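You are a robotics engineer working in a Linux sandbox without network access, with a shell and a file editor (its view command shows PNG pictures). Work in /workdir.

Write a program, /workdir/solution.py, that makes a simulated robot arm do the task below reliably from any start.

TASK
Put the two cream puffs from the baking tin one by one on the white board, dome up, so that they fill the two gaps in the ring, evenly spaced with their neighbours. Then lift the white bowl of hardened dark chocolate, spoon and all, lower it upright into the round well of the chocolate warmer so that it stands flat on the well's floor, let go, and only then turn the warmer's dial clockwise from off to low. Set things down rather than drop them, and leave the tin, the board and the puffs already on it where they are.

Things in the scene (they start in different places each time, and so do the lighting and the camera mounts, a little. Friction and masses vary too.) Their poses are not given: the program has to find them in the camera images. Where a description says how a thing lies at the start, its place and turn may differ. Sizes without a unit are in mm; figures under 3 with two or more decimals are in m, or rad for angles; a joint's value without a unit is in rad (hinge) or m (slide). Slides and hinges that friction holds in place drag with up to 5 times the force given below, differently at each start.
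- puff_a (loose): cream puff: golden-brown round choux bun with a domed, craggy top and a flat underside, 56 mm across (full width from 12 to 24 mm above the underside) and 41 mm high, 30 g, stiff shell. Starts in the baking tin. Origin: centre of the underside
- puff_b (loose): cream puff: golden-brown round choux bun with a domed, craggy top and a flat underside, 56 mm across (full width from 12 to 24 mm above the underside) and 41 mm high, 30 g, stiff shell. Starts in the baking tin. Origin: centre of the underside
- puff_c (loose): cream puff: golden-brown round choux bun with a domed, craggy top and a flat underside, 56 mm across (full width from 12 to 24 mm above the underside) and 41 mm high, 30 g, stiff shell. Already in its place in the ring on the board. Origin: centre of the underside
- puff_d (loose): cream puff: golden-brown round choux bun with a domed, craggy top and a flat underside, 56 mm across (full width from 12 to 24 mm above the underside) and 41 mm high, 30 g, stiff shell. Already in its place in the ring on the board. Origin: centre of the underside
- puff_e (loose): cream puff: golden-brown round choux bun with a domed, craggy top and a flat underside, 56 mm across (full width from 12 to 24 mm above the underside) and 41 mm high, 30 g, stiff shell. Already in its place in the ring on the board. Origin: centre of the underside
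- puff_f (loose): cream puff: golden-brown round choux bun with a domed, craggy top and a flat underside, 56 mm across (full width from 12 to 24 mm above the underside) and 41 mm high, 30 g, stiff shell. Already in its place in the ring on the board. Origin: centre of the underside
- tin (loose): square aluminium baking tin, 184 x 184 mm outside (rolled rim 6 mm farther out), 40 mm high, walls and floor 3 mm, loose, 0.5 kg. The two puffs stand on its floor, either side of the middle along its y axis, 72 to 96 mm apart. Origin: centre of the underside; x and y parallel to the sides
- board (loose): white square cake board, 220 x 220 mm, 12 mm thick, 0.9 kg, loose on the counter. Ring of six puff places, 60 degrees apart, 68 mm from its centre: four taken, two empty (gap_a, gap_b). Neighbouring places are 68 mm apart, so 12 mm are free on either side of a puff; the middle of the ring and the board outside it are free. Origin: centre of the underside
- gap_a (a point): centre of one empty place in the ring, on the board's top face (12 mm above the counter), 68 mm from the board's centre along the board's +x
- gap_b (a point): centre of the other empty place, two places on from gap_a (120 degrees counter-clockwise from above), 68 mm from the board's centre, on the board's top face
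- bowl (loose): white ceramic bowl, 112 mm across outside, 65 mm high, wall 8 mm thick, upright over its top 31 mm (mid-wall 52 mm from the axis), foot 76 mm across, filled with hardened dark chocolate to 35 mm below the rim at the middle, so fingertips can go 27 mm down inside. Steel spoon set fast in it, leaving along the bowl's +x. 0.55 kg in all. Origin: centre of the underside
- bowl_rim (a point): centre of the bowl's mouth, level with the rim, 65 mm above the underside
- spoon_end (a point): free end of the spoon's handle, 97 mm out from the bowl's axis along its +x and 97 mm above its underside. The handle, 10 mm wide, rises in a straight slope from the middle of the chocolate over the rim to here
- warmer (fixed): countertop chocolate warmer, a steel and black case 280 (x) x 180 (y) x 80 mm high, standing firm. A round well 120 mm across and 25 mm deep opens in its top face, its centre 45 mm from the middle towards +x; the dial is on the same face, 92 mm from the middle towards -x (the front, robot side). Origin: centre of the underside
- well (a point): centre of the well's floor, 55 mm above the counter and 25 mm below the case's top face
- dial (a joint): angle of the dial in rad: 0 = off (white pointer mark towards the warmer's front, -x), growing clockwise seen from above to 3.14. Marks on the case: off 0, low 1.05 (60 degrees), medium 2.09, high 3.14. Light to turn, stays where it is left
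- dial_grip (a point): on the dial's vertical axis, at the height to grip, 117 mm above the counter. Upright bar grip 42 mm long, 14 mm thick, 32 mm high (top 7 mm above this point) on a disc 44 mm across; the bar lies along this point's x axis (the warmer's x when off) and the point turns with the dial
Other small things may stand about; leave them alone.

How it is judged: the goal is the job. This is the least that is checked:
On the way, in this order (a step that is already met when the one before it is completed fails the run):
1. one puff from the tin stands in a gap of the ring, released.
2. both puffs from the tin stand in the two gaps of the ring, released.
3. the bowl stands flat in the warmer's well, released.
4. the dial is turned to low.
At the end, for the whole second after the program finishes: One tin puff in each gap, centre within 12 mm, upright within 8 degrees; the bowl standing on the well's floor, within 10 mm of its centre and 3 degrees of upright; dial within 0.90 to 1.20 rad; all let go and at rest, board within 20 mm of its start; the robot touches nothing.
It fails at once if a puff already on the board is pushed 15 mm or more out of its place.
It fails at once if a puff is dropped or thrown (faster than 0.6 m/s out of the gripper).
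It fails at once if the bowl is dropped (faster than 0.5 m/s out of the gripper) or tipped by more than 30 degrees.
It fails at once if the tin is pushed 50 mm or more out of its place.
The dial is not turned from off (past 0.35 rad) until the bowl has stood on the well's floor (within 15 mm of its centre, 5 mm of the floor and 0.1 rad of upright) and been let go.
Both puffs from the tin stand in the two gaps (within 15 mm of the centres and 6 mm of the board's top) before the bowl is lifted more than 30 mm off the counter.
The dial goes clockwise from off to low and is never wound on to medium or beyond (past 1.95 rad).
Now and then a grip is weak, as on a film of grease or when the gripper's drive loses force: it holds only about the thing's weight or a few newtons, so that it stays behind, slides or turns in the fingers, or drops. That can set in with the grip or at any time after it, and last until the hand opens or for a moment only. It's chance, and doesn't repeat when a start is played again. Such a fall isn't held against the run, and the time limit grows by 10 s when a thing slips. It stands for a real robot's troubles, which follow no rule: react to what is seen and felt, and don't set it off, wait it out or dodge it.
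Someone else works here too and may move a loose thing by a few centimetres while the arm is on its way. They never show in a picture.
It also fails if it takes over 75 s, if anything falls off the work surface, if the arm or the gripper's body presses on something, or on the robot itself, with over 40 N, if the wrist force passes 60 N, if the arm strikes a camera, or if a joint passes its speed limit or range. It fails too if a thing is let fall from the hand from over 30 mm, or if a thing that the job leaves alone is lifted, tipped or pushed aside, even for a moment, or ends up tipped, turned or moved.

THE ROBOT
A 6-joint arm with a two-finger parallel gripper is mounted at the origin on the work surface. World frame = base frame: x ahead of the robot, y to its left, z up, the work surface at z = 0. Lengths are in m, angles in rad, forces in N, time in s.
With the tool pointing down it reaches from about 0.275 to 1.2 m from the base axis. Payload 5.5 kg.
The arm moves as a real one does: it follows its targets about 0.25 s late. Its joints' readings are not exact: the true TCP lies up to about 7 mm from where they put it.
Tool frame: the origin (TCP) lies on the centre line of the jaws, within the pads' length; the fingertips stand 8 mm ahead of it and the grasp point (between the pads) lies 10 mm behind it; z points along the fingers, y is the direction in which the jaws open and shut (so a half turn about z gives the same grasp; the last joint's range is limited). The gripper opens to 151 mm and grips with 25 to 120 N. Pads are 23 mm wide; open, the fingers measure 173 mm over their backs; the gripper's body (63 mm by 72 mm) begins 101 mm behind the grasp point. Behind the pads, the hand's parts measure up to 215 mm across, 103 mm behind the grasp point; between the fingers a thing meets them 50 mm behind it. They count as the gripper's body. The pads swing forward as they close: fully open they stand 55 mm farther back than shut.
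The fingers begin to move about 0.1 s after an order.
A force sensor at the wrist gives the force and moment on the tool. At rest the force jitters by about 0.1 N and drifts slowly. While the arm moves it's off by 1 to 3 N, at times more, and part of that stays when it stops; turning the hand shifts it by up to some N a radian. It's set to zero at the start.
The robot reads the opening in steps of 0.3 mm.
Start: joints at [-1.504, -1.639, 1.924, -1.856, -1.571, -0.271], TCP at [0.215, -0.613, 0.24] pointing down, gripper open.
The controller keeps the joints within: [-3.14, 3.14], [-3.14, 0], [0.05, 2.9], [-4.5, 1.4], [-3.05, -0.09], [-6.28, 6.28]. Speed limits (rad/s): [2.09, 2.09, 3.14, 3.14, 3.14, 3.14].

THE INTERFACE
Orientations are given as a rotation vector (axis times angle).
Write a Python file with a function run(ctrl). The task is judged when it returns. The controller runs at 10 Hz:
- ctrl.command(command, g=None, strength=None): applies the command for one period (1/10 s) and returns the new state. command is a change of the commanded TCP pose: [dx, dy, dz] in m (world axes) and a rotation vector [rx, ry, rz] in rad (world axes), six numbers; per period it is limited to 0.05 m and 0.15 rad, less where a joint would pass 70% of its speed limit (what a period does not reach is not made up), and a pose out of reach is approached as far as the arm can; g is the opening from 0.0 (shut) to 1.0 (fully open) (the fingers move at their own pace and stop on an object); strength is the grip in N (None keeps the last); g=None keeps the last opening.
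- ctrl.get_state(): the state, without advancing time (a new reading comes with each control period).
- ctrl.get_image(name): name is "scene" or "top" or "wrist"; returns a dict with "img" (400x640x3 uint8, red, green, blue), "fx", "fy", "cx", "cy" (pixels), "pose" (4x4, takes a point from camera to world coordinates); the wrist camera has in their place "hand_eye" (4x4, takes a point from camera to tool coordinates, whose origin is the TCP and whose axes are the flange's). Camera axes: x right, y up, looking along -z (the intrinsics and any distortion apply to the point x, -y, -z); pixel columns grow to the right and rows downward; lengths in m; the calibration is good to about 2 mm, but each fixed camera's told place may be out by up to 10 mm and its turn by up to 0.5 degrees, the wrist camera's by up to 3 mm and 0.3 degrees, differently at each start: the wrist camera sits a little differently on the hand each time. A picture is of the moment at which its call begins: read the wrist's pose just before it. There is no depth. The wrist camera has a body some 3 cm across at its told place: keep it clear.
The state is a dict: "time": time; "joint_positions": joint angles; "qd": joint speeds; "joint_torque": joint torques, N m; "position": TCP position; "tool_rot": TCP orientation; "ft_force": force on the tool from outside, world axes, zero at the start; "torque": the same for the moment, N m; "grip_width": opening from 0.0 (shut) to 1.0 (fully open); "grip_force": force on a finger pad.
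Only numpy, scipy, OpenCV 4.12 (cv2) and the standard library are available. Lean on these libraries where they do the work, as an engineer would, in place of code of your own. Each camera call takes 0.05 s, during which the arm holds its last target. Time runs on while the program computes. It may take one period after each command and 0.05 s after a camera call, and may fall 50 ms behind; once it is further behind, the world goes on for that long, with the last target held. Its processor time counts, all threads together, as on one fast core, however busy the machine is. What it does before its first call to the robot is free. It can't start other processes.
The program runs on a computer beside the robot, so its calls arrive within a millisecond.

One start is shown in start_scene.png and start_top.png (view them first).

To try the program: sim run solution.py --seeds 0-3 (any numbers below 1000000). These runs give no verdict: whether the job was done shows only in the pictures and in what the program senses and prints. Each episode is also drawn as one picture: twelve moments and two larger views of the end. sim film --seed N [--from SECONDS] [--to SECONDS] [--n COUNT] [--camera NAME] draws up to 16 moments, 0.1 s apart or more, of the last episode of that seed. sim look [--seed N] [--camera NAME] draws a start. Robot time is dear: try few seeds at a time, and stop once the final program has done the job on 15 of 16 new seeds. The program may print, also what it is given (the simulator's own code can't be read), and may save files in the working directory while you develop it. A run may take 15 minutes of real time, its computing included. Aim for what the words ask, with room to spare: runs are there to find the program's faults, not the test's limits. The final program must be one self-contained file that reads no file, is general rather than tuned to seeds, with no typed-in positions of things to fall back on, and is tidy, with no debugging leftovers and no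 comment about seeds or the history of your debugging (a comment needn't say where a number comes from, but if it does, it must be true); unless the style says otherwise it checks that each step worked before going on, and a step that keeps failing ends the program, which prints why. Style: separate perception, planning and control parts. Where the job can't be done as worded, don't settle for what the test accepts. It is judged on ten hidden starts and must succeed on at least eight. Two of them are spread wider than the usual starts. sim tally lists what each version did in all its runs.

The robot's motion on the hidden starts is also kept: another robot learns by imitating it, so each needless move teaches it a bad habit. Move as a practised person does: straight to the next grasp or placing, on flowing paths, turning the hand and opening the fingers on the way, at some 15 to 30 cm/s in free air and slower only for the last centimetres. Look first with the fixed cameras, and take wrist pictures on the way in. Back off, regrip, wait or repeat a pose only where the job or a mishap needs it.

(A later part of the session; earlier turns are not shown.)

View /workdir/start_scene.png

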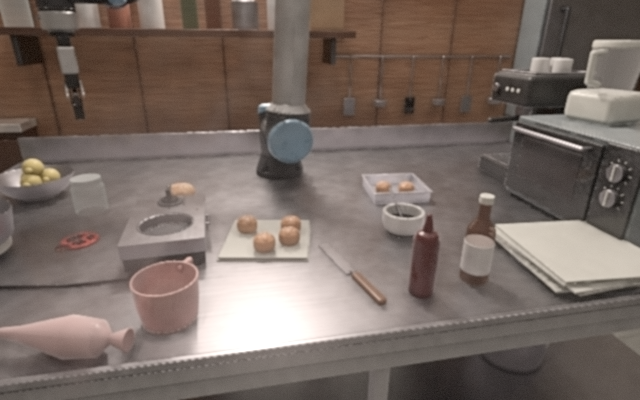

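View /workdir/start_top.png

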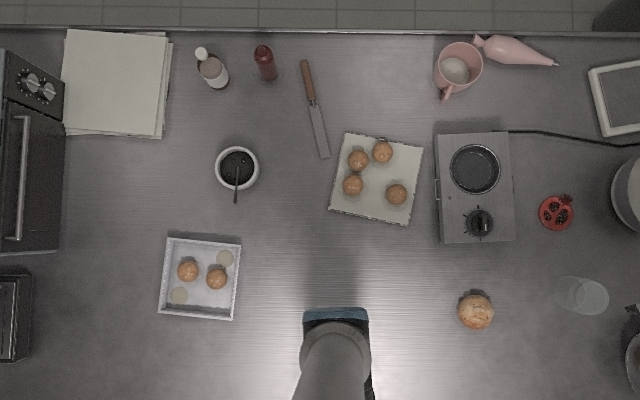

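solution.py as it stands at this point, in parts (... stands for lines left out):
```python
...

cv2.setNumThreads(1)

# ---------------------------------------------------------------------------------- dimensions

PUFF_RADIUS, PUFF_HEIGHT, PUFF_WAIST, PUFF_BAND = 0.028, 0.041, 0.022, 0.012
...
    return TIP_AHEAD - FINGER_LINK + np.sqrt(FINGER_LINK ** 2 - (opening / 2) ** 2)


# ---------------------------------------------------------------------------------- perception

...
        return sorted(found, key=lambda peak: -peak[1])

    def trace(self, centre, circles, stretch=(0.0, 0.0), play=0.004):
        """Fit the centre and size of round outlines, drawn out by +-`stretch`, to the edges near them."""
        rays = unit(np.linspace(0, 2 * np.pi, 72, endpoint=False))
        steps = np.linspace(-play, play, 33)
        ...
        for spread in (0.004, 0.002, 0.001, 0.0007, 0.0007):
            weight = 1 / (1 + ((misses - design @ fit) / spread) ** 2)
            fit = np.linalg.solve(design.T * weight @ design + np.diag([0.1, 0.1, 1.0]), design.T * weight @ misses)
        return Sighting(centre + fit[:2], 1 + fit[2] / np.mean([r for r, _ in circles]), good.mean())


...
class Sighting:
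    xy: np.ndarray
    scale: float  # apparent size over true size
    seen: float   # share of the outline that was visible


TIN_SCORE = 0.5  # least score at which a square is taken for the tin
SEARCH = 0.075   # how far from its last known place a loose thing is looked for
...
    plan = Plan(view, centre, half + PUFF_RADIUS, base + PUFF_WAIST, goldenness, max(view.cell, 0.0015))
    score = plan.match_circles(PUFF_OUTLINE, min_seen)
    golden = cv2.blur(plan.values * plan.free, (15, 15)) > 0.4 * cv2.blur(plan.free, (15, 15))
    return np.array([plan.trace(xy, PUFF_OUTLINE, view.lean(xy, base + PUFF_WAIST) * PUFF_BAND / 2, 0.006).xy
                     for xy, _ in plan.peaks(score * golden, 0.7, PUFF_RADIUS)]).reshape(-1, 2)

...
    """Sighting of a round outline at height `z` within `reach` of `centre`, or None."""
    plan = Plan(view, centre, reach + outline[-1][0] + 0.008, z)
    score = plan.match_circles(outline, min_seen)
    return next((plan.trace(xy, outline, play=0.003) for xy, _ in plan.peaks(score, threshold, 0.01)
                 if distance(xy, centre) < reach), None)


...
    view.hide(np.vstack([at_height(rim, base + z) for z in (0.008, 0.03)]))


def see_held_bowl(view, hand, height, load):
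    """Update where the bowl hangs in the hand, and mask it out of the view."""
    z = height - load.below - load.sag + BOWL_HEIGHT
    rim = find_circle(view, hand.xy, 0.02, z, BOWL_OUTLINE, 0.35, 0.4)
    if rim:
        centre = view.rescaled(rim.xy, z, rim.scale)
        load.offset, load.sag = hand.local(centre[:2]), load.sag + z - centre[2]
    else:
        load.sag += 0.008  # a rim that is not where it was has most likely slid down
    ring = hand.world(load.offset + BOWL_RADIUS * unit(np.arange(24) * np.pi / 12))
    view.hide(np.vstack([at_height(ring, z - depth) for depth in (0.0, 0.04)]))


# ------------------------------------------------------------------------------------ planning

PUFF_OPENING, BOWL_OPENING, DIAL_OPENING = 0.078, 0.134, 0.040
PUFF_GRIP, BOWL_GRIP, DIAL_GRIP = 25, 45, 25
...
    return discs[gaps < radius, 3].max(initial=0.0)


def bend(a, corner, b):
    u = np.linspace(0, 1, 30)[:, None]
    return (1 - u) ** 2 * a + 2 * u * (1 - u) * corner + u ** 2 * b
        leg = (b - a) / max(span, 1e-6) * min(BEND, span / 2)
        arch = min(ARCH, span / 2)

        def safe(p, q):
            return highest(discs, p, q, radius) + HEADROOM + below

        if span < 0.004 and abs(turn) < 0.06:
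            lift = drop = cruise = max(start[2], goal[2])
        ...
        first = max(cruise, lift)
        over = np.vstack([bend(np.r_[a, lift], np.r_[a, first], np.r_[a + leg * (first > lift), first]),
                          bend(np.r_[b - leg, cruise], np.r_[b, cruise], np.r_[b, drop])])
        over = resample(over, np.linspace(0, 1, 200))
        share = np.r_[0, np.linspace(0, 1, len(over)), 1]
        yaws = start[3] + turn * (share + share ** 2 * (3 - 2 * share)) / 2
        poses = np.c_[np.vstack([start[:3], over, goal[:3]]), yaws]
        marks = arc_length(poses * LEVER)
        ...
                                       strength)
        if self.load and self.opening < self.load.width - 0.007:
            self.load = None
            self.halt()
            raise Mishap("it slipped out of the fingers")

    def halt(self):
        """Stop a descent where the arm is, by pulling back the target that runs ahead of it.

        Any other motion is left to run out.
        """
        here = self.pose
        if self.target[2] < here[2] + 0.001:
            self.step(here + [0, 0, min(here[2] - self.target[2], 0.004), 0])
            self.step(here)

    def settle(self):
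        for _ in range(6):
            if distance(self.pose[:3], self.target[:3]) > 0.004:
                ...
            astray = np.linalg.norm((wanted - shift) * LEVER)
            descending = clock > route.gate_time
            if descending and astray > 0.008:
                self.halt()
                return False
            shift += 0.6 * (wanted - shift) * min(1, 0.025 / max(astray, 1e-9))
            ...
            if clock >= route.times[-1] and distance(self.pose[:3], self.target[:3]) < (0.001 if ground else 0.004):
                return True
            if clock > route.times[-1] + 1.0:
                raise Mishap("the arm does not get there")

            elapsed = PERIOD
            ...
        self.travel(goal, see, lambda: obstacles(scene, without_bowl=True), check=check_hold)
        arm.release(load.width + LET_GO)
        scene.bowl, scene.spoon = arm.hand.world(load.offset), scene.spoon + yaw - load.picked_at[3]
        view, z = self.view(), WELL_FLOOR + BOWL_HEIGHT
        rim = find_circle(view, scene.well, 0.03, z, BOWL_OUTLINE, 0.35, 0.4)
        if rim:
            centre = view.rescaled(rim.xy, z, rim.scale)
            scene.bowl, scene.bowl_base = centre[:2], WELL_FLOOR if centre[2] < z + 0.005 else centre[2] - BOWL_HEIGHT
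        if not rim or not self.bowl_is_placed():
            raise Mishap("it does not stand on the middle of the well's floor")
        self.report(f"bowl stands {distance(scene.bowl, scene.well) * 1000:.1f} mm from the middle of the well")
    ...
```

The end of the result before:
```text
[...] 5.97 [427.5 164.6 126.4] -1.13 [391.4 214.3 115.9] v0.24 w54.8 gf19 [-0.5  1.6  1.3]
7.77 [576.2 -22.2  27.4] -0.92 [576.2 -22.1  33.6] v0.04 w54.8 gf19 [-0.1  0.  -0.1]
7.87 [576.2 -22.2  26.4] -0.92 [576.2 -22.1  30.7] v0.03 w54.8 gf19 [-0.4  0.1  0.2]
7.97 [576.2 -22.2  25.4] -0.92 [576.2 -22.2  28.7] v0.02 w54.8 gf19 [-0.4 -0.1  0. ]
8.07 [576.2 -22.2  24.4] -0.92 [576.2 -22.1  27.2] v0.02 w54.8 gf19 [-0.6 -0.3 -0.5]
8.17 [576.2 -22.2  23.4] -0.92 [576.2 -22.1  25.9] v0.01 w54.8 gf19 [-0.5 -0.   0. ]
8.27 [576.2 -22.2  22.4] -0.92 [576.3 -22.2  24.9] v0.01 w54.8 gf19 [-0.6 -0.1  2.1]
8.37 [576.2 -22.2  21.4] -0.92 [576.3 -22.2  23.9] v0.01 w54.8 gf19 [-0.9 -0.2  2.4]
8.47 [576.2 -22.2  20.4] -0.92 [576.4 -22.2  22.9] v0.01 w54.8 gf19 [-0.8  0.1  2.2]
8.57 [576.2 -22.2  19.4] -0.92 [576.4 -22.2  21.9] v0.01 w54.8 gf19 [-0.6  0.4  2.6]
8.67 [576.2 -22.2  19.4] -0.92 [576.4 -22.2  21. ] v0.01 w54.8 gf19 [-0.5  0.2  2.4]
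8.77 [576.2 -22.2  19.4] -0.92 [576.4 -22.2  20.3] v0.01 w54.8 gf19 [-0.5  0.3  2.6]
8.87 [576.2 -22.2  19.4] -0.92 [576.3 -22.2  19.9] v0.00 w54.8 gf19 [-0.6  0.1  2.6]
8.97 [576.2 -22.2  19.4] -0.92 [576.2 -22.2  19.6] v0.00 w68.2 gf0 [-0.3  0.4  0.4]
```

```bash
cd /workdir; python3 - <<'E'
s=open('solution.py').read()
def rep(a,b):
    global s
    assert s.count(a)>=1,a
    s=s.replace(a,b)
def cut(a,b,new):
    global s
    i=s.index(a);j=s.index(b,i) if b else len(s); s=s[:i]+new+s[j:]
cut("def see_held_bowl","# -------------------------------",'''def see_held_bowl(view, hand, height, load):
    """Update where the bowl hangs in the hand, and mask it out of the view."""
    top = height - load.below + BOWL_HEIGHT
    best = 0.3
    for sag in (0.0, 0.008, 0.016):
        rim = find_circle(view, hand.xy, 0.015, top - sag, BOWL_OUTLINE, best, 0.4)
        if rim:
            load.offset, load.sag, best = hand.local(rim.xy), sag, rim.score + 0.12
        if best > 0.7:
            break
    ring = hand.world(load.offset + BOWL_RADIUS * unit(np.arange(24) * np.pi / 12))
    view.hide(np.vstack([at_height(ring, top - load.sag - depth) for depth in (0.0, 0.04)]))


''')
rep("    seen: float   # share of the outline that was visible\n","    seen: float   # share of the outline that was visible\n    score: float  # how well that part matched\n")
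rep('''        return Sighting(centre + fit[:2], 1 + fit[2] / np.mean([r for r, _ in circles]), good.mean())''','''        return centre + fit[:2], 1 + fit[2] / np.mean([r for r, _ in circles]), good.mean()''')
rep('''"""Fit the centre and size of round outlines, drawn out by +-`stretch`, to the edges near them."""''','''"""Fit round outlines, drawn out by +-`stretch`, to the edges near them: centre, scale and share seen."""''')
rep("PUFF_BAND / 2, 0.006).xy","PUFF_BAND / 2, 0.006)[0]")
rep('''    return next((plan.trace(xy, outline, play=0.003) for xy, _ in plan.peaks(score, threshold, 0.01)
                 if distance(xy, centre) < reach), None)''','''    for xy, peak in plan.peaks(score, threshold, 0.01):
        if distance(xy, centre) < reach:
            return Sighting(*plan.trace(xy, outline, play=0.003), peak)
    return None''')
cut("        view, z = self.view(), WELL_FLOOR + BOWL_HEIGHT","        if not rim or not self.bowl_is",'''        rim = find_circle(self.view(), scene.well, 0.02, WELL_FLOOR + BOWL_HEIGHT, BOWL_OUTLINE, 0.3, 0.4)
        if rim:
            scene.bowl, scene.bowl_base = rim.xy, WELL_FLOOR
''')
rep('''            self.halt()
            raise Mishap("it slipped''','''            if self.target[2] < self.pose[2] - 0.001:
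                self.step(self.pose + [0, 0, 0.02, 0])
            raise Mishap("it slipped''')
cut("    def halt(","    def settle(",'''    def halt(self):
        """Stop a descent where the arm is, by pulling back the target that runs ahead of it."""
        here = self.pose
        self.step(here + [0, 0, np.clip(here[2] - self.target[2], 0, 0.004), 0])
        self.step(here)

''')
rep('''                raise Mishap("the arm does not get there")''','''                self.target = self.pose
                raise Mishap("the arm does not get there")''')
rep('''        def safe(p, q):
            return highest(discs, p, q, radius) + HEADROOM + below
''','''        swerve = swerve_round_base(a, b)

        def safe(p, q):
            return highest(discs, p, q, radius + np.linalg.norm(swerve)) + HEADROOM + below
''')
rep('''        over = resample(over, np.linspace(0, 1, 200))
''','''        over = resample(over, np.linspace(0, 1, 200))
        over[:, :2] += np.sin(np.pi * distance(over[:, :2], a) / max(span, 1e-6))[:, None] * swerve
''')
rep('''def bend(a''','''def swerve_round_base(a, b):
    """How far the middle of the stretch from `a` to `b` must bow out to stay well within the arm's reach."""
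    u = np.linspace(0.1, 0.9, 17)
    points = a + u[:, None] * (b - a)
    radii = np.linalg.norm(points, axis=1)
    lack = (min(INNER_REACH, np.linalg.norm(a), np.linalg.norm(b)) - radii) / np.sin(np.pi * u)
    return max(lack.max(), 0.0) * points[radii.argmin()] / radii.min()


def bend(a''')
rep("LEVER = ","INNER_REACH = 0.33\nLEVER = ")
rep("> 0.32:","> INNER_REACH:")
open('solution.py','w').write(s)
E
sed -n '/^@dataclass\nclass Load/,$p;1,0p' solution.py >/dev/null; awk '/^class Load/{f=1} f' solution.py | head -c 29000
```

```bash
cd /workdir; awk '/^class Job/{f=1} f' solution.py; awk 'length>120{print FNR": "length}' solution.py; python3 -m pyflakes solution.py 2>&1 | head
```

```text
class Load:
    """A thing in the hand."""
    offset: np.ndarray     # its axis in the level frame of the hand
    below: float           # its underside below the TCP
    width: float           # the opening when it was gripped
    least_grip: float      # pad force below which it is not safe to carry
    picked_at: np.ndarray  # the pose in which it was gripped
    offsets_seen: list     # its distance towards the camera, in each sighting
    sag: float = 0.0       # how far it has been seen to slide down


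class Scene:
    """Where everything is: found in the top picture, then kept up to date by the wrist camera."""

    WORKSPACE = np.array([0.6, 0.0]), np.array([0.4, 0.7])  # middle and half size of the arm's reach ahead

    def __init__(self, view):
        self.height_error = 0.0  # true TCP height minus its reading
        self.filled = [False, False]
        self.tin_score = 0.0  # of the best wrist sighting of the tin since anything in it last moved
        self.survey_puffs(view)
        bowls = Plan(view, *self.WORKSPACE, BOWL_HEIGHT)
        bowls = bowls.peaks(bowls.match_circles(BOWL_OUTLINE, 1.0), 0.35, 0.02)
        warmer = find_warmer(view, *self.WORKSPACE)
        if not bowls or not warmer:
            raise Failure(f"cannot see the {'warmer' if bowls else 'bowl'}")
        self.bowl, self.bowl_base = bowls[0][0], 0.0
        self.spoon, _ = find_spoon(view, self.bowl, 0.0, np.radians(np.arange(0, 360, 2.0)))
        self.well, self.dial = warmer
        self.warmer_yaw = heading(self.well - self.dial)
        self.dial_angle = 0.0

    def survey_puffs(self, view):
        puffs = find_puffs(view, *self.WORKSPACE, BOARD_TOP / 2)
        members = match_ring(view, puffs, RING_TAKEN)
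        if members is None or members.min() < 0:
            raise Failure("cannot see the ring of puffs")
        self.board, _ = fit_frame(RING_RADIUS * unit(RING_TAKEN), puffs[members])
        rest = np.delete(puffs, members, 0)
        for pair in sorted(combinations(range(len(rest)), 2), key=lambda ij: abs(distance(*rest[list(ij)]) - 0.084)):
            a, b = rest[list(pair)]
            yaws = heading(a - b) + np.radians(np.arange(-30, 31, 3))
            score, self.tin = find_tin(view, (a + b) / 2, 0.04, yaws)
            if score > TIN_SCORE and 0.06 < distance(a, b) < 0.12:
                self.loose, self.lookalikes = [a, b], np.delete(rest, pair, 0)
                return
        raise Failure("cannot see the tin with its two puffs")

    def gap(self, index):
        return self.board.world(RING_RADIUS * unit(RING_GAPS[index]))

    def ring_puffs(self):
        return self.board.world(RING_RADIUS * unit(np.r_[RING_TAKEN, RING_GAPS[self.filled]]))

    def case(self):
        return Frame(self.well - WELL_FROM_MIDDLE * unit(self.warmer_yaw), self.warmer_yaw)

    def floor_at(self, xy):
        """Height of whatever a thing at `xy` stands on."""
        if distance(xy, self.well) < 0.02:
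            return WELL_FLOOR
        for frame, half, top in ((self.tin, TIN_INSIDE, TIN_FLOOR), (self.board, BOARD_HALF, BOARD_TOP),
                                 (self.case(), CASE_HALF, CASE_TOP)):
            if np.all(np.abs(frame.local(xy)) < half):
                return top
        return 0.0

    def learn_height(self, view, xy, z, scale, gain):
        """A thing of known size that looks too large shows that the hand is lower than it reads."""
        error = self.height_error + z - view.rescaled(xy, z, scale)[2]
        self.height_error += gain * (np.clip(error, -0.008, 0.008) - self.height_error)

    def unaccounted(self, puffs, known=()):
        """Those of the puffs that are neither in the ring, nor `known`, nor some other golden thing."""
        others = np.vstack([self.ring_puffs(), self.lookalikes, *known])
        return puffs[distance(puffs[:, None], others).min(1) > 0.032]

    def see_loose_puffs(self, view, index):
        """Update the puffs that are still to be placed, and the tin; true if number `index` was seen."""
        target = self.loose[index]
        puffs = self.unaccounted(find_puffs(view, target, 0.15, self.floor_at(target)))
        misses = np.minimum(distance(np.array(self.loose)[:, None], puffs), SEARCH)
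        found = {i: puffs[j] for i, j in zip(*linear_sum_assignment(misses ** 2)) if misses[i, j] < SEARCH}
        shifts = sorted((xy - self.loose[i] for i, xy in found.items()), key=np.linalg.norm)
        if shifts and not self.tin_score and np.linalg.norm(shifts[0]) < 0.025:
            # So small a shift is the top camera's error, which the tin and both its puffs share.
            self.tin = Frame(self.tin.xy + shifts[0], self.tin.yaw)
            self.loose = [xy + shifts[0] for xy in self.loose]
        elif shifts and np.linalg.norm(shifts[-1]) > 0.012:
            self.tin_score = min(self.tin_score, TIN_SCORE)
        self.loose = [found.get(i, xy) for i, xy in enumerate(self.loose)]
        if distance(target, self.tin.xy) < 0.2:
            score, tin = find_tin(view, self.tin.xy, 0.06, self.tin.yaw + np.radians([0, -4, 4]))
            if score > max(self.tin_score, TIN_SCORE):
                self.tin, self.tin_score = tin, score
        return index in found

    def see_lost_puff(self, view, xy, half):
        """Add a puff near `xy` that is not yet accounted for to the loose ones; true if there is one."""
        puffs = self.unaccounted(find_puffs(view, xy, half, BOARD_TOP / 2), self.loose)
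        if len(puffs):
            self.loose.append(puffs[distance(puffs, xy).argmin()])
        return len(puffs) > 0

    def see_ring(self, view):
        """Update the board from the puffs that it started with; true if enough of them were seen."""
        puffs = find_puffs(view, self.board.xy, RING_RADIUS + SEARCH, BOARD_TOP)
        members = match_ring(view, puffs, np.r_[RING_TAKEN, RING_GAPS[self.filled]], self.board)
        if members is None or (members[:len(RING_TAKEN)] >= 0).sum() < 2:
            return False
        members = members[:len(RING_TAKEN)]
        places, seen = RING_RADIUS * unit(RING_TAKEN[members >= 0]), puffs[members[members >= 0]]
        frame, scale = fit_frame(places, seen)
        misses = seen - self.board.world(places)
        if len(places) > 2:
            z = BOARD_TOP + PUFF_WAIST
            self.board = Frame(view.rescaled(frame.xy, z, scale)[:2], frame.yaw)
            self.learn_height(view, frame.xy, z, scale, 0.4)
        elif distance(*misses) < 0.005:
            self.board = Frame(self.board.xy + misses.mean(0), self.board.yaw)
        else:
            self.board = frame
        return True

    def see_bowl(self, view):
        """Update the standing bowl and its spoon; true if it was seen."""
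        z = self.bowl_base + BOWL_HEIGHT
        rim = find_circle(view, self.bowl, SEARCH, z, BOWL_OUTLINE, 0.42, 0.55)
        if not rim:
            return False
        self.bowl = view.rescaled(rim.xy, z, rim.scale)[:2] if rim.seen > 0.6 else rim.xy
        if rim.seen > 0.8:
            self.learn_height(view, rim.xy, z, rim.scale, 0.6)
            spoon, score = find_spoon(view, self.bowl, self.bowl_base, self.spoon + np.radians(np.arange(-40, 41, 2)))
            if score > 0.15:
                self.spoon = spoon
        return True

    def see_lost_bowl(self, view, xy, half):
        """Look for the bowl, upright on anything, near `xy`; true if it was found."""
        found = []
        for base in (0.0, BOARD_TOP, WELL_FLOOR, CASE_TOP):
            plan = Plan(view, xy, half + BOWL_RADIUS, base + BOWL_HEIGHT, cell=0.002)
            found += [(score, at, base) for at, score in plan.peaks(plan.match_circles(BOWL_OUTLINE, 0.6), 0.42, 0.02)
                      if abs(self.floor_at(at) - base) < 0.015]
        if found:
            _, self.bowl, _ = max(found, key=lambda entry: entry[0])
            self.bowl_base = self.floor_at(self.bowl)
            spoon, score = find_spoon(view, self.bowl, self.bowl_base, np.radians(np.arange(0, 360, 2.0)))
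            if score > 0.1:
                self.spoon = spoon
        return bool(found)

    def see_well(self, view):
        trim = find_circle(view, self.well, 0.04, CASE_TOP, WELL_OUTLINE, 0.5, 0.3)
        if trim:
            shift = (trim.xy - self.well) * min(1.0, trim.seen / 0.3)
            self.well, self.dial = self.well + shift, self.dial + shift
        return bool(trim)

    def see_dial(self, view):
        plate = find_circle(view, self.dial, 0.03, CASE_TOP, DIAL_OUTLINE, 0.5, 0.6)
        if plate:
            self.dial = plate.xy
        return bool(plate)


def see_held_puff(view, hand, height, load):
    """Update where the puff sits between the pads, and mask it out of the view."""
    base = height - load.below
    for xy in find_puffs(view, hand.xy, 0.02, base, min_seen=0.35)[:1]:
        if distance(xy, hand.xy) < 0.018:
            load.offsets_seen.append(hand.local(xy)[0])
            load.offset = np.array([np.median(load.offsets_seen), 0.0])
            # To the slanting camera, a puff that has slid down looks as if it had come nearer.
            drift = load.offset[0] - load.offsets_seen[0]
            load.sag = min(2.5 * drift, 0.015) if drift > 0.002 else 0.0
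    rim = hand.world(load.offset + PUFF_RADIUS * unit(np.arange(16) * np.pi / 8))
    view.hide(np.vstack([at_height(rim, base + z) for z in (0.008, 0.03)]))


def see_held_bowl(view, hand, height, load):
    """Update where the bowl hangs in the hand, and mask it out of the view."""
    top = height - load.below + BOWL_HEIGHT
    best = 0.3
    for sag in (0.0, 0.008, 0.016):
        rim = find_circle(view, hand.xy, 0.015, top - sag, BOWL_OUTLINE, best, 0.4)
        if rim:
            load.offset, load.sag, best = hand.local(rim.xy), sag, rim.score + 0.12
        if best > 0.7:
            break
    ring = hand.world(load.offset + BOWL_RADIUS * unit(np.arange(24) * np.pi / 12))
    view.hide(np.vstack([at_height(ring, top - load.sag - depth) for depth in (0.0, 0.04)]))


# ------------------------------------------------------------------------------------ planning

PUFF_OPENING, BOWL_OPENING, DIAL_OPENING = 0.078, 0.134, 0.040
PUFF_GRIP, BOWL_GRIP, DIAL_GRIP = 25, 45, 25
PUFF_LEAST_GRIP, BOWL_LEAST_GRIP = 1.5, 15
PUFF_TIPS, BOWL_TIPS, DIAL_TIPS = 0.009, 0.040, 0.102  # gripping fingertips above what the thing stands on
LET_GO = 0.014                                          # extra opening to release a thing

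SPEED, TURN_RATE, ACCELERATION, TOUCH_SPEED = 0.28, 1.1, 0.8, 0.008
HEADROOM, TRAIL = 0.014, 0.012  # a route's gap over obstacles, and more on the way down, where the arm cuts the bend
ARCH, BEND = 0.035, 0.10        # height and length of a route's bends
INNER_REACH = 0.33
LEVER = np.array([1, 1, 1, 0.05])  # turns the parts of a pose into distances travelled by the fingers


def grip_height(tips, width):
    return tips + tip_ahead(width)


def obstacles(scene, without_puff=None, without_bowl=False):
    """The scene as upright discs: rows of x, y, radius, top."""
    def discs(xy, radius, top):
        xy = np.reshape(xy, (-1, 2))
        return np.c_[xy, np.broadcast_to(radius, len(xy)), np.broadcast_to(top, len(xy))]

    rows = [discs(scene.ring_puffs(), PUFF_RADIUS, BOARD_TOP + PUFF_HEIGHT),
            discs(scene.tin.world(square_outline((TIN_INSIDE + TIN_OUTSIDE) / 2, 20)[0]), 0.005, TIN_HEIGHT + 0.002),
            discs(scene.board.world(square_outline(BOARD_HALF, 20)[0]), 0.0, BOARD_TOP),
            discs(scene.case().world(square_outline(CASE_HALF, 20)[0]), 0.0, CASE_TOP),
            discs(scene.well, WELL_TRIM_RADIUS, CASE_TOP), discs(scene.dial, DIAL_RADIUS, DIAL_TOP)]
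    rows += [discs(xy, PUFF_RADIUS, scene.floor_at(xy) + PUFF_HEIGHT)
             for i, xy in enumerate(scene.loose) if i != without_puff]
    if not without_bowl:
        spoon = spoon_line(scene.bowl, scene.spoon, np.linspace(BOWL_RADIUS, SPOON_REACH, 6), scene.bowl_base)
        rows += [discs(scene.bowl, BOWL_RADIUS, scene.bowl_base + BOWL_HEIGHT), discs(spoon[:, :2], 0.006, spoon[:, 2])]
    return np.vstack(rows)


def hand_clearance(discs, xy, yaws, opening, tips):
    """For each yaw, the least gap between the obstacles and a hand whose fingertips reach down to `tips`."""
    along, across = (np.abs(unit(yaws + turn) @ (discs[:, :2] - xy).T) for turn in (0, np.pi / 2))
    gaps = []
    for half, inner, outer, bottom in ((PAD_HALF, opening / 2 - 0.012, opening / 2 + PAD_THICK, tips),
                                       (KNUCKLE_HALF, 0.0, opening / 2 + KNUCKLE_OUT, tips + KNUCKLE_UP)):
        gap = np.hypot(np.maximum(along - half, 0), np.maximum(np.maximum(inner - across, across - outer), 0))
        gaps.append(np.maximum(gap - discs[:, 2], 2 * (bottom - discs[:, 3])).min(1))
    return np.minimum(*gaps)


def yaw_options(yaw, centre):
    """Yaws within a half turn of `yaw`, kept to a span about `centre` that the last joint can serve."""
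    yaws = yaw + np.radians(np.arange(-180, 181, 3))
    return yaws[np.abs(yaws - centre) < 4.4]


def grip_yaw(discs, xy, opening, tips, yaws, cost):
    """Of `yaws`, the one with the least `cost` (in radians of turning) once crowding the fingers is added."""
    return yaws[np.argmin(cost + 250 * np.maximum(0.018 - hand_clearance(discs, xy, yaws, opening, tips), 0))]


def puff_yaw(discs, xy, base, opening, yaw, centre, chosen):
    """The nearest yaw at which the fingers fit round a puff. One already `chosen` is kept while it will do."""
    if chosen and hand_clearance(discs, xy, np.array([yaw]), opening, base + PUFF_TIPS)[0] > 0.007:
        return yaw
    yaws = yaw_options(yaw, centre)
    return grip_yaw(discs, xy, opening, base + PUFF_TIPS, yaws, np.abs(yaws - yaw))


def bowl_yaw(scene, yaw, centre, chosen):
    """The nearest yaw at which the fingers fit round the bowl, well away from the spoon."""
    discs, tips = obstacles(scene, without_bowl=True), scene.bowl_base + BOWL_TIPS
    if chosen and abs(wrap(yaw - scene.spoon, np.pi)) < 0.8 \
            and hand_clearance(discs, scene.bowl, np.array([yaw]), BOWL_OPENING, tips)[0] > 0.007:
        return yaw
    yaws = yaw_options(yaw, centre)
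    cost = np.abs(yaws - yaw) + 8 * np.maximum(np.abs(wrap(yaws - scene.spoon, np.pi)) - 0.6, 0)
    return grip_yaw(discs, scene.bowl, BOWL_OPENING, tips, yaws, cost)


def well_yaw(scene, spoon_in_hand, yaw, centre):
    """Yaw for setting the bowl down: little turning from here to the dial, with the spoon clear of it."""
    yaws = yaw_options(yaw, centre)
    spoon_to_dial = np.abs(wrap(yaws + spoon_in_hand - scene.warmer_yaw - np.pi))
    cost = 0.7 * np.abs(yaws - yaw) + np.abs(wrap(yaws - scene.warmer_yaw, np.pi))
    return yaws[np.argmin(cost + 8 * np.maximum(0.9 - spoon_to_dial, 0))]


def dial_yaw(scene, yaw, centre):
    """The nearest yaw that sets the jaws across the dial's bar and leaves room to turn it."""
    yaws = yaw + wrap(scene.warmer_yaw - scene.dial_angle - yaw, np.pi) + np.array([0, -np.pi, np.pi])
    return yaws[np.argmin(np.abs(yaws - yaw) + 10 * (np.abs(yaws - centre) > 4.4))]


def highest(discs, a, b, radius):
    """Top of the highest obstacle within `radius` of the stretch from `a` to `b`."""
    gaps = distance(np.linspace(a, b, 40)[:, None], discs[:, :2]).min(0) - discs[:, 2]
    return discs[gaps < radius, 3].max(initial=0.0)


def swerve_round_base(a, b):
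    """How far the middle of the stretch from `a` to `b` must bow out to stay well within the arm's reach."""
    u = np.linspace(0.1, 0.9, 17)
    points = a + u[:, None] * (b - a)
    radii = np.linalg.norm(points, axis=1)
    lack = (min(INNER_REACH, np.linalg.norm(a), np.linalg.norm(b)) - radii) / np.sin(np.pi * u)
    return max(lack.max(), 0.0) * points[radii.argmin()] / radii.min()


def bend(a, corner, b):
    u = np.linspace(0, 1, 30)[:, None]
    return (1 - u) ** 2 * a + 2 * u * (1 - u) * corner + u ** 2 * b


def arc_length(points):
    return np.r_[0, np.cumsum(distance(points[1:], points[:-1]) + 1e-9)]


def resample(points, shares):
    marks = arc_length(points)
    return np.stack([np.interp(shares * marks[-1], marks, column) for column in points.T], 1)


class Route:
    """Up, over and down in one rounded sweep, timed to the speed that each part of it allows.

    `below` and `radius` bound the hand and its load. The gate is where the last straight descent begins.
    """

    def __init__(self, start, goal, discs, below, radius):
        a, b, turn = start[:2], goal[:2], goal[3] - start[3]
        span = distance(a, b)
        leg = (b - a) / max(span, 1e-6) * min(BEND, span / 2)
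        arch = min(ARCH, span / 2)

        swerve = swerve_round_base(a, b)

        def safe(p, q):
            return highest(discs, p, q, radius + np.linalg.norm(swerve)) + HEADROOM + below

        if span < 0.004 and abs(turn) < 0.06:
            lift = drop = cruise = max(start[2], goal[2])
        else:
            lift, drop = max(start[2], safe(a, a + leg)), max(goal[2], safe(b - leg, b) + TRAIL * arch / ARCH)
            cruise = max(safe(a, b), drop + arch, safe(a, a + leg) + arch)
        first = max(cruise, lift)
        over = np.vstack([bend(np.r_[a, lift], np.r_[a, first], np.r_[a + leg * (first > lift), first]),
                          bend(np.r_[b - leg, cruise], np.r_[b, cruise], np.r_[b, drop])])
        over = resample(over, np.linspace(0, 1, 200))
        over[:, :2] += np.sin(np.pi * distance(over[:, :2], a) / max(span, 1e-6))[:, None] * swerve
        share = np.r_[0, np.linspace(0, 1, len(over)), 1]
        yaws = start[3] + turn * (share + share ** 2 * (3 - 2 * share)) / 2
        poses = np.c_[np.vstack([start[:3], over, goal[:3]]), yaws]
        marks = arc_length(poses * LEVER)

        self.length, self.clear = marks[-1], marks[1]
        self.marks = np.linspace(0, self.length, max(int(self.length / 0.002), 4))
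        self.poses = np.stack([np.interp(self.marks, marks, column) for column in poses.T], 1)
        self.share = np.interp(self.marks, marks, share)
        self.times = self.schedule()
        self.gate_time = self.time_at(marks[-2])

    def schedule(self):
        step = self.marks[1]
        rates = np.gradient(self.poses, step, axis=0)
        curvature = np.linalg.norm(np.gradient(rates[:, :3], step, axis=0), axis=1)
        speed = np.minimum.reduce([np.sqrt(1.5 * ACCELERATION / (curvature + 1e-6)),
                                   np.minimum(0.04 + 4.0 * (self.length - self.marks), SPEED),
                                   TURN_RATE / (np.abs(rates[:, 3]) + 1e-6)])
        speed[0] = min(speed[0], 0.02)
        gain = 2 * ACCELERATION * self.marks
        squared = np.minimum.accumulate(speed ** 2 - gain) + gain
        speed = np.sqrt(np.minimum.accumulate((squared + gain)[::-1])[::-1] - gain)
        return np.r_[0, np.cumsum(2 * step / (speed[1:] + speed[:-1]))]

    def time_at(self, mark):
        return np.interp(mark, self.marks, self.times, right=np.inf)

    def sample(self, time):
        """Pose, distance covered and share of the crossing done, `time` into the route."""
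        *pose, mark, share = (np.interp(time, self.times, column) for column in (*self.poses.T, self.marks, self.share))
        return np.array(pose), mark, share


# ------------------------------------------------------------------------------------- control

PERIOD = 0.1
BUMP_FORCE, TOUCH_FORCE = 14.0, 3.0
SQUEEZE = 0.012  # how far past a thing's width the fingers are sent, so that they stop short if it is lost


class Mishap(Exception):
    """A step went wrong in a way that another try may mend."""


class Arm:
    """The robot, steered by poses with the tool pointing down."""

    def __init__(self, ctrl):
        self.ctrl, self.state = ctrl, ctrl.get_state()
        self.target = np.r_[self.state["position"], heading(self.rotation()[:2, 0])]
        self.load, self.rest_force = None, self.force
        self.mount = calibrate_mount(ctrl.get_image("wrist"), self.opening)

    def rotation(self):
        return Rotation.from_rotvec(self.state["tool_rot"]).as_matrix()

    @property
    def pose(self):
        return np.r_[self.state["position"], self.target[3] + wrap(heading(self.rotation()[:2, 0]) - self.target[3])]

    @property
    def hand(self):
        return Frame(self.pose[:2], self.pose[3])

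    @property
    def opening(self):
        return np.clip(self.state["grip_width"], 0, 1) * MAX_OPENING

    @property
    def force(self):
        return self.state["ft_force"]

    def free_yaw(self, xy):
        """The yaw at which the last joint would be in the middle of its range over `xy`."""
        return self.pose[3] + self.state["joint_positions"][5] + wrap(heading(xy) - heading(self.pose))

    def view(self, height_error):
        tool = np.eye(4)
        tool[:3, :3], tool[:3, 3] = self.rotation(), self.state["position"] + [0, 0, height_error]
        return wrist_view(self.ctrl.get_image("wrist"), self.mount, tool, self.opening)

    def fixed_view(self, name):
        shot = self.ctrl.get_image(name)
        return View(shot, shot["pose"], 0.002)

    def step(self, pose=None, opening=None, strength=None):
        """One period towards `pose`, shortened to what the controller will carry out in full."""
        move = np.zeros(4) if pose is None else pose - self.target
        swing = wrap(heading(self.target + move) - heading(self.target))
        move /= max(1, np.linalg.norm(move[:3]) / 0.045, abs(move[3]) / 0.145, abs(swing) / 0.12,
                    abs(move[3] - swing) / 0.19)
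        self.target = self.target + move
        self.state = self.ctrl.command([*move[:3], 0, 0, move[3]], None if opening is None else opening / MAX_OPENING,
                                       strength)
        if self.load and self.opening < self.load.width - 0.007:
            self.load = None
            if self.target[2] < self.pose[2] - 0.001:
                self.step(self.pose + [0, 0, 0.02, 0])
            raise Mishap("it slipped out of the fingers")

    def halt(self):
        """Stop a descent where the arm is, by pulling back the target that runs ahead of it."""
        here = self.pose
        self.step(here + [0, 0, np.clip(here[2] - self.target[2], 0, 0.004), 0])
        self.step(here)

    def settle(self):
        for _ in range(6):
            if distance(self.pose[:3], self.target[:3]) > 0.004:
                self.step()

    def follow(self, route, goal, look, opening=None, ground=None, check=None):
        """Follow the route, bending it towards `goal()` as `look()` improves on that on the way in.

        The last descent begins only once `look()` has found the goal and the route has been bent to it.
        With `ground`, the height at which the load should land, it ends on feeling it do so.
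        `check()` is called once a load that was just gripped has come off the ground.
        Returns false if the goal moved too late to be reached without rising again.
        """
        planned, shift, wanted = goal(), np.zeros(4), np.zeros(4)
        clock, mark, elapsed, unseen, forces = 0.0, 0.0, PERIOD, 0, [self.rest_force] * 3
        seen, leaving = look is None, self.load and self.target is self.load.picked_at
        for tick in count(1):
            astray = np.linalg.norm((wanted - shift) * LEVER)
            descending = clock > route.gate_time
            if descending and astray > 0.008:
                self.halt()
                return False
            shift += 0.6 * (wanted - shift) * min(1, 0.025 / max(astray, 1e-9))
            advance = elapsed
            if not descending and (astray > 0.005 or not seen):
                advance = min(advance, 0.6 * (route.gate_time - clock))
            if ground and descending:
                above = max(self.target[2] - ground - self.load.sag - 0.003, 0)
                advance = min(advance, route.time_at(mark + PERIOD * (TOUCH_SPEED + 3.5 * above)) - clock)
            clock += advance
            pose, mark, share = route.sample(clock)
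            self.step(pose + share * shift, opening if mark >= route.clear else None)

            self.rest_force = np.median(forces[-7:], axis=0)
            forces.append(self.force)
            push = self.force - self.rest_force
            if ground and descending and self.pose[2] < ground + self.load.sag + 0.008 and push[2] > TOUCH_FORCE:
                self.halt()
                return True
            if tick > 2 and np.linalg.norm(push) > BUMP_FORCE:
                self.step(self.pose + np.r_[0.003 * push / np.linalg.norm(push), 0])
                raise Mishap("the hand bumped into something")
            if leaving and share < 0.2 and self.state["grip_force"] < self.load.least_grip:
                raise Mishap("the grip has gone slack")
            if clock >= route.times[-1] and distance(self.pose[:3], self.target[:3]) < (0.001 if ground else 0.004):
                return True
            if clock > route.times[-1] + 1.0:
                self.target = self.pose
                raise Mishap("the arm does not get there")

            elapsed = PERIOD
            near = distance(self.pose[:2], planned[:2]) < 0.16 and share > 0.3
            if check and leaving and self.pose[2] > route.poses[0, 2] + 0.02:
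                check()
                check, elapsed = None, 1.5 * PERIOD
            elif look and near and tick % 2 == 0 and route.length - mark > (0.014 if ground else 0.0):
                seen = look() or seen
                wanted, elapsed = (goal() - planned) * [1, 1, 0, 1], 1.5 * PERIOD
                unseen += not seen and clock > route.gate_time - 0.05
                if unseen > 3:
                    raise Mishap("cannot see it from the wrist")

    def grip(self, width, strength):
        """Close the fingers on something about `width` across."""
        self.step(opening=max(width - SQUEEZE, 0.0), strength=strength)
        for _ in range(12):
            before = self.opening
            self.step()
            firm = self.state["grip_force"] > 0.8 * strength and abs(self.opening - width) < 0.004
            if firm or abs(self.opening - before) < 0.0005:
                break
        if abs(self.opening - width) > 0.008:
            raise Mishap(f"the fingers closed to {self.opening * 1000:.0f} mm")

    def release(self, opening):
        self.load = None
        for _ in range(12):
            self.step(opening=opening)
            if abs(self.opening - opening) < 0.004:
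                return
        raise Failure("the fingers do not open")

    def twist(self, angle):
        """Turn about the vertical, giving way sideways to whatever holds the gripped thing in place."""
        start = self.target[3]
        steps = max(int(abs(angle) / 0.075), 3)
        for u in np.r_[np.arange(1, steps + 1) / steps, np.ones(2)]:
            push = (self.force - self.rest_force)[:2]
            if np.linalg.norm(push) > 40:
                raise Mishap("the dial binds")
            give = push * max(0.0, 1 - 2.5 / (np.linalg.norm(push) + 1e-9)) * 2e-5
            self.step(np.r_[self.target[:2] + give, self.target[2], start + angle * u * u * (3 - 2 * u)])


# ----------------------------------------------------------------------------------------- job

TRIES, SEARCH_HEIGHT, OVERTRAVEL = 5, 0.22, 0.005
PLACED_WITHIN, DIAL_WITHIN = 0.007, 0.10


class Job:
    """The steps of the task, each checked and tried again if it went wrong."""

    def __init__(self, ctrl):
        self.arm = Arm(ctrl)
        self.scene = Scene(self.arm.fixed_view("top"))

    def run(self):
        for _ in RING_GAPS:
            self.attempt("placing a puff", self.move_puff, self.recover_puff)
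        self.attempt("moving the bowl", self.move_bowl, self.recover_bowl)
        self.attempt("turning the dial", self.turn_dial, self.read_dial)

    def report(self, text):
        print(f"{self.arm.state['time']:5.1f} s: {text}")

    def attempt(self, name, step, recover):
        for tries in range(TRIES):
            try:
                if tries:
                    recover()
                return step()
            except Mishap as mishap:
                self.report(f"{name}: {mishap}")
        raise Failure(f"{name} went wrong {TRIES} times")

    def view(self):
        return self.arm.view(self.scene.height_error)

    def travel(self, goal, see, discs, opening=None, check=None):
        """Go to `goal()`, calling `see(view)` on the way in. A load is set down there by feel."""
        arm = self.arm
        for _ in range(TRIES):
            end, ground = goal(), None
            if arm.load:
                end, ground = end - [0, 0, OVERTRAVEL, 0], end[2]
                below, radius = arm.load.below + arm.load.sag, arm.load.width / 2 + 0.025
            else:
                below = tip_ahead(min(opening, arm.opening))
                radius = max(opening, min(arm.opening, BOWL_OPENING)) / 2 + 0.025
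            route = Route(arm.target, end, discs(), below - self.scene.height_error, radius)
            if arm.follow(
```

```text
class Job:
    """The steps of the task, each checked and tried again if it went wrong."""

    def __init__(self, ctrl):
        self.arm = Arm(ctrl)
        self.scene = Scene(self.arm.fixed_view("top"))

    def run(self):
        for _ in RING_GAPS:
            self.attempt("placing a puff", self.move_puff, self.recover_puff)
        self.attempt("moving the bowl", self.move_bowl, self.recover_bowl)
        self.attempt("turning the dial", self.turn_dial, self.read_dial)

    def report(self, text):
        print(f"{self.arm.state['time']:5.1f} s: {text}")

    def attempt(self, name, step, recover):
        for tries in range(TRIES):
            try:
                if tries:
                    recover()
                return step()
            except Mishap as mishap:
                self.report(f"{name}: {mishap}")
        raise Failure(f"{name} went wrong {TRIES} times")

    def view(self):
        return self.arm.view(self.scene.height_error)

    def travel(self, goal, see, discs, opening=None, check=None):
        """Go to `goal()`, calling `see(view)` on the way in. A load is set down there by feel."""
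        arm = self.arm
        for _ in range(TRIES):
            end, ground = goal(), None
            if arm.load:
                end, ground = end - [0, 0, OVERTRAVEL, 0], end[2]
                below, radius = arm.load.below + arm.load.sag, arm.load.width / 2 + 0.025
            else:
                below = tip_ahead(min(opening, arm.opening))
                radius = max(opening, min(arm.opening, BOWL_OPENING)) / 2 + 0.025
            route = Route(arm.target, end, discs(), below - self.scene.height_error, radius)
            if arm.follow(route, goal, see and (lambda: see(self.view())), opening, ground, check):
                return
            self.report("it has moved: coming in again")
        raise Mishap("it keeps moving")

    def rise(self, height):
        """Straight up, unless the hand is that high already."""
        arm = self.arm
        if arm.target[2] < height - 0.005:
            goal = np.r_[arm.target[:2], height, arm.target[3]]
            arm.follow(Route(arm.target, goal, None, 0.0, 0.0), lambda: goal, None)

    def take(self, xy, base, width, strength, least_grip):
        """Grip the thing at `xy`, which stands on `base`."""
        arm = self.arm
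        arm.grip(width, strength)
        ahead = arm.hand.local(xy)[0]
        below = arm.pose[2] + self.scene.height_error - base
        arm.load = Load(np.array([ahead, 0.0]), below, arm.opening, least_grip, arm.target, [ahead])

    def settle_load(self, clear_height):
        """After a mishap, put the load back if it has hardly left, or else lift it for another try."""
        arm = self.arm
        try:
            arm.settle()
            if arm.load and distance(arm.target[:2], arm.load.picked_at[:2]) > 0.05:
                self.rise(clear_height + arm.load.below + arm.load.sag)
            elif arm.load:
                home = arm.load.picked_at
                self.travel(lambda: home, None, lambda: np.empty((0, 4)))
                arm.release(arm.load.width + LET_GO)
        except Mishap as mishap:
            self.report(mishap)

    def search(self, name, see, opening):
        """Find a thing that has left the hand: from here, from higher up, then from either side."""
        arm = self.arm
        spot = arm.pose[:2]
        arm.release(max(opening, arm.opening))
        if see(self.view(), spot, 0.2):
            return
        self.rise(SEARCH_HEIGHT)
        if see(self.view(), spot, 0.3) or see(arm.fixed_view("top"), *Scene.WORKSPACE):
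            return
        for side in (-0.16, 0.16):
            goal = np.r_[spot + side * unit(arm.target[3]), SEARCH_HEIGHT, arm.target[3]]
            if np.linalg.norm(goal[:2]) > INNER_REACH:
                self.travel(lambda: goal, None, lambda: obstacles(self.scene), opening)
                if see(self.view(), goal[:2], 0.3) or see(arm.fixed_view("top"), *Scene.WORKSPACE):
                    return
        raise Failure(f"cannot find the {name}")

    # puffs

    def move_puff(self):
        arm, scene = self.arm, self.scene
        if not arm.load:
            self.pick_puff(int(np.argmin(distance(scene.loose, arm.target[:2]))))
        turns = np.abs(wrap(scene.board.yaw + RING_GAPS + np.pi / 2 - arm.target[3], np.pi))
        self.place_puff(int(np.argmin(turns + 10 * np.array(scene.filled))))

    def pick_puff(self, index):
        arm, scene = self.arm, self.scene
        yaw, chosen = arm.target[3], False
        height = grip_height(scene.floor_at(scene.loose[index]) + PUFF_TIPS, 2 * PUFF_RADIUS) - scene.height_error

        def goal():
            nonlocal yaw, chosen
            xy = scene.loose[index]
            discs = obstacles(scene, without_puff=index)
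            yaw, chosen = puff_yaw(discs, xy, scene.floor_at(xy), PUFF_OPENING, yaw, arm.free_yaw(xy), chosen), True
            return np.r_[xy, height, yaw]

        def see(view):
            if distance(scene.bowl, scene.loose[index]) < 0.18:
                scene.see_bowl(view)
            return scene.see_loose_puffs(view, index)

        self.travel(goal, see, lambda: obstacles(scene), PUFF_OPENING)
        xy = scene.loose.pop(index)
        self.take(xy, scene.floor_at(xy), 2 * PUFF_RADIUS, PUFF_GRIP, PUFF_LEAST_GRIP)

    def place_puff(self, gap):
        arm, scene, load = self.arm, self.scene, self.arm.load
        yaw, chosen, opening = arm.target[3], False, load.width + LET_GO
        height_error = scene.height_error

        def goal():
            nonlocal yaw, chosen
            xy = scene.gap(gap)
            yaw, chosen = puff_yaw(obstacles(scene), xy, BOARD_TOP, opening, yaw, arm.free_yaw(xy), chosen), True
            return np.r_[xy - turned(load.offset, yaw), BOARD_TOP + load.below - height_error, yaw]

        def see(view):
            see_held_puff(view, arm.hand, arm.pose[2] + height_error, load)
            if distance(scene.bowl, scene.gap(gap)) < 0.18:
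                scene.see_bowl(view)
            return scene.see_ring(view)

        self.travel(goal, see, lambda: obstacles(scene))
        arm.release(opening)
        miss = distance(find_puffs(self.view(), scene.gap(gap), 0.03, BOARD_TOP, 0.35), scene.gap(gap)).min(initial=1.0)
        if miss > PLACED_WITHIN:
            raise Mishap("it does not stand in the middle of its gap")
        scene.filled[gap] = True
        self.report(f"puff stands {miss * 1000:.1f} mm from the middle of its gap")

    def recover_puff(self):
        arm, scene = self.arm, self.scene
        self.settle_load(BOARD_TOP + PUFF_HEIGHT + 0.04)
        if arm.load:
            return
        if len(scene.loose) == scene.filled.count(False):
            self.rise(0.1)
            if scene.see_loose_puffs(self.view(), int(np.argmin(distance(scene.loose, arm.target[:2])))):
                return
            del scene.loose[int(np.argmin(distance(scene.loose, arm.target[:2])))]
        self.search("puff", scene.see_lost_puff, PUFF_OPENING)

    # bowl

    def move_bowl(self):
        if not self.arm.load:
            if self.bowl_is_placed():
                return
            self.pick_bowl()
        self.place_bowl()

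    def bowl_is_placed(self):
        return self.scene.bowl_base == WELL_FLOOR and distance(self.scene.bowl, self.scene.well) < PLACED_WITHIN

    def pick_bowl(self):
        arm, scene = self.arm, self.scene
        yaw, chosen = arm.target[3], False
        height = grip_height(scene.bowl_base + BOWL_TIPS, 2 * BOWL_RADIUS) - scene.height_error

        def goal():
            nonlocal yaw, chosen
            yaw, chosen = bowl_yaw(scene, yaw, arm.free_yaw(scene.bowl), chosen), True
            return np.r_[scene.bowl, height, yaw]

        self.travel(goal, scene.see_bowl, lambda: obstacles(scene), BOWL_OPENING)
        self.take(scene.bowl, scene.bowl_base, 2 * BOWL_RADIUS, BOWL_GRIP, BOWL_LEAST_GRIP)

    def place_bowl(self):
        arm, scene, load = self.arm, self.scene, self.arm.load
        yaw = well_yaw(scene, scene.spoon - load.picked_at[3], arm.target[3], arm.free_yaw(scene.well))

        def goal():
            return np.r_[scene.well - turned(load.offset, yaw), WELL_FLOOR + load.below - scene.height_error, yaw]

        def see(view):
            see_held_bowl(view, arm.hand, arm.pose[2] + scene.height_error, load)
            return scene.see_well(view)

        def check_hold():
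            see_held_bowl(self.view(), arm.hand, arm.pose[2] + scene.height_error, load)
            if load.sag > 0.006:
                raise Mishap("it is sliding in the fingers")

        self.travel(goal, see, lambda: obstacles(scene, without_bowl=True), check=check_hold)
        arm.release(load.width + LET_GO)
        scene.bowl, scene.spoon = arm.hand.world(load.offset), scene.spoon + yaw - load.picked_at[3]
        rim = find_circle(self.view(), scene.well, 0.02, WELL_FLOOR + BOWL_HEIGHT, BOWL_OUTLINE, 0.3, 0.4)
        if rim:
            scene.bowl, scene.bowl_base = rim.xy, WELL_FLOOR
        if not rim or not self.bowl_is_placed():
            raise Mishap("it does not stand on the middle of the well's floor")
        self.report(f"bowl stands {distance(scene.bowl, scene.well) * 1000:.1f} mm from the middle of the well")

    def recover_bowl(self):
        self.settle_load(CASE_TOP + 0.04)
        if not self.arm.load:
            self.search("bowl", self.scene.see_lost_bowl, BOWL_OPENING)

    # dial

    def turn_dial(self):
        arm, scene = self.arm, self.scene
        if abs(scene.dial_angle - DIAL_LOW) > DIAL_WITHIN:
            yaw = dial_yaw(scene, arm.target[3], arm.free_yaw(scene.dial))
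            height = grip_height(DIAL_TIPS, DIAL_BAR) - scene.height_error
            self.travel(lambda: np.r_[scene.dial, height, yaw], scene.see_dial, lambda: obstacles(scene), DIAL_OPENING)
            arm.grip(DIAL_BAR, DIAL_GRIP)
            arm.twist(scene.dial_angle - DIAL_LOW)
            self.read_dial()
        if abs(scene.dial_angle - DIAL_LOW) > DIAL_WITHIN:
            raise Mishap(f"it stands at {scene.dial_angle:.2f} rad")
        self.report(f"dial stands at {scene.dial_angle:.2f} rad")

    def read_dial(self):
        """Let go of the dial, rise clear of it and read its pointer."""
        scene = self.scene
        self.arm.release(DIAL_OPENING)
        for height in (0.05, 0.09, 0.14):
            self.rise(DIAL_TOP + height)
            view = self.view()
            angle = find_pointer(view, scene.dial, scene.warmer_yaw)
            if angle is not None:
                scene.dial_angle = angle
                return
        raise Failure("cannot see the dial's pointer")


def run(ctrl):
    try:
        Job(ctrl).run()
    except Failure as failure:
        print(f"stopped: {failure}")
```

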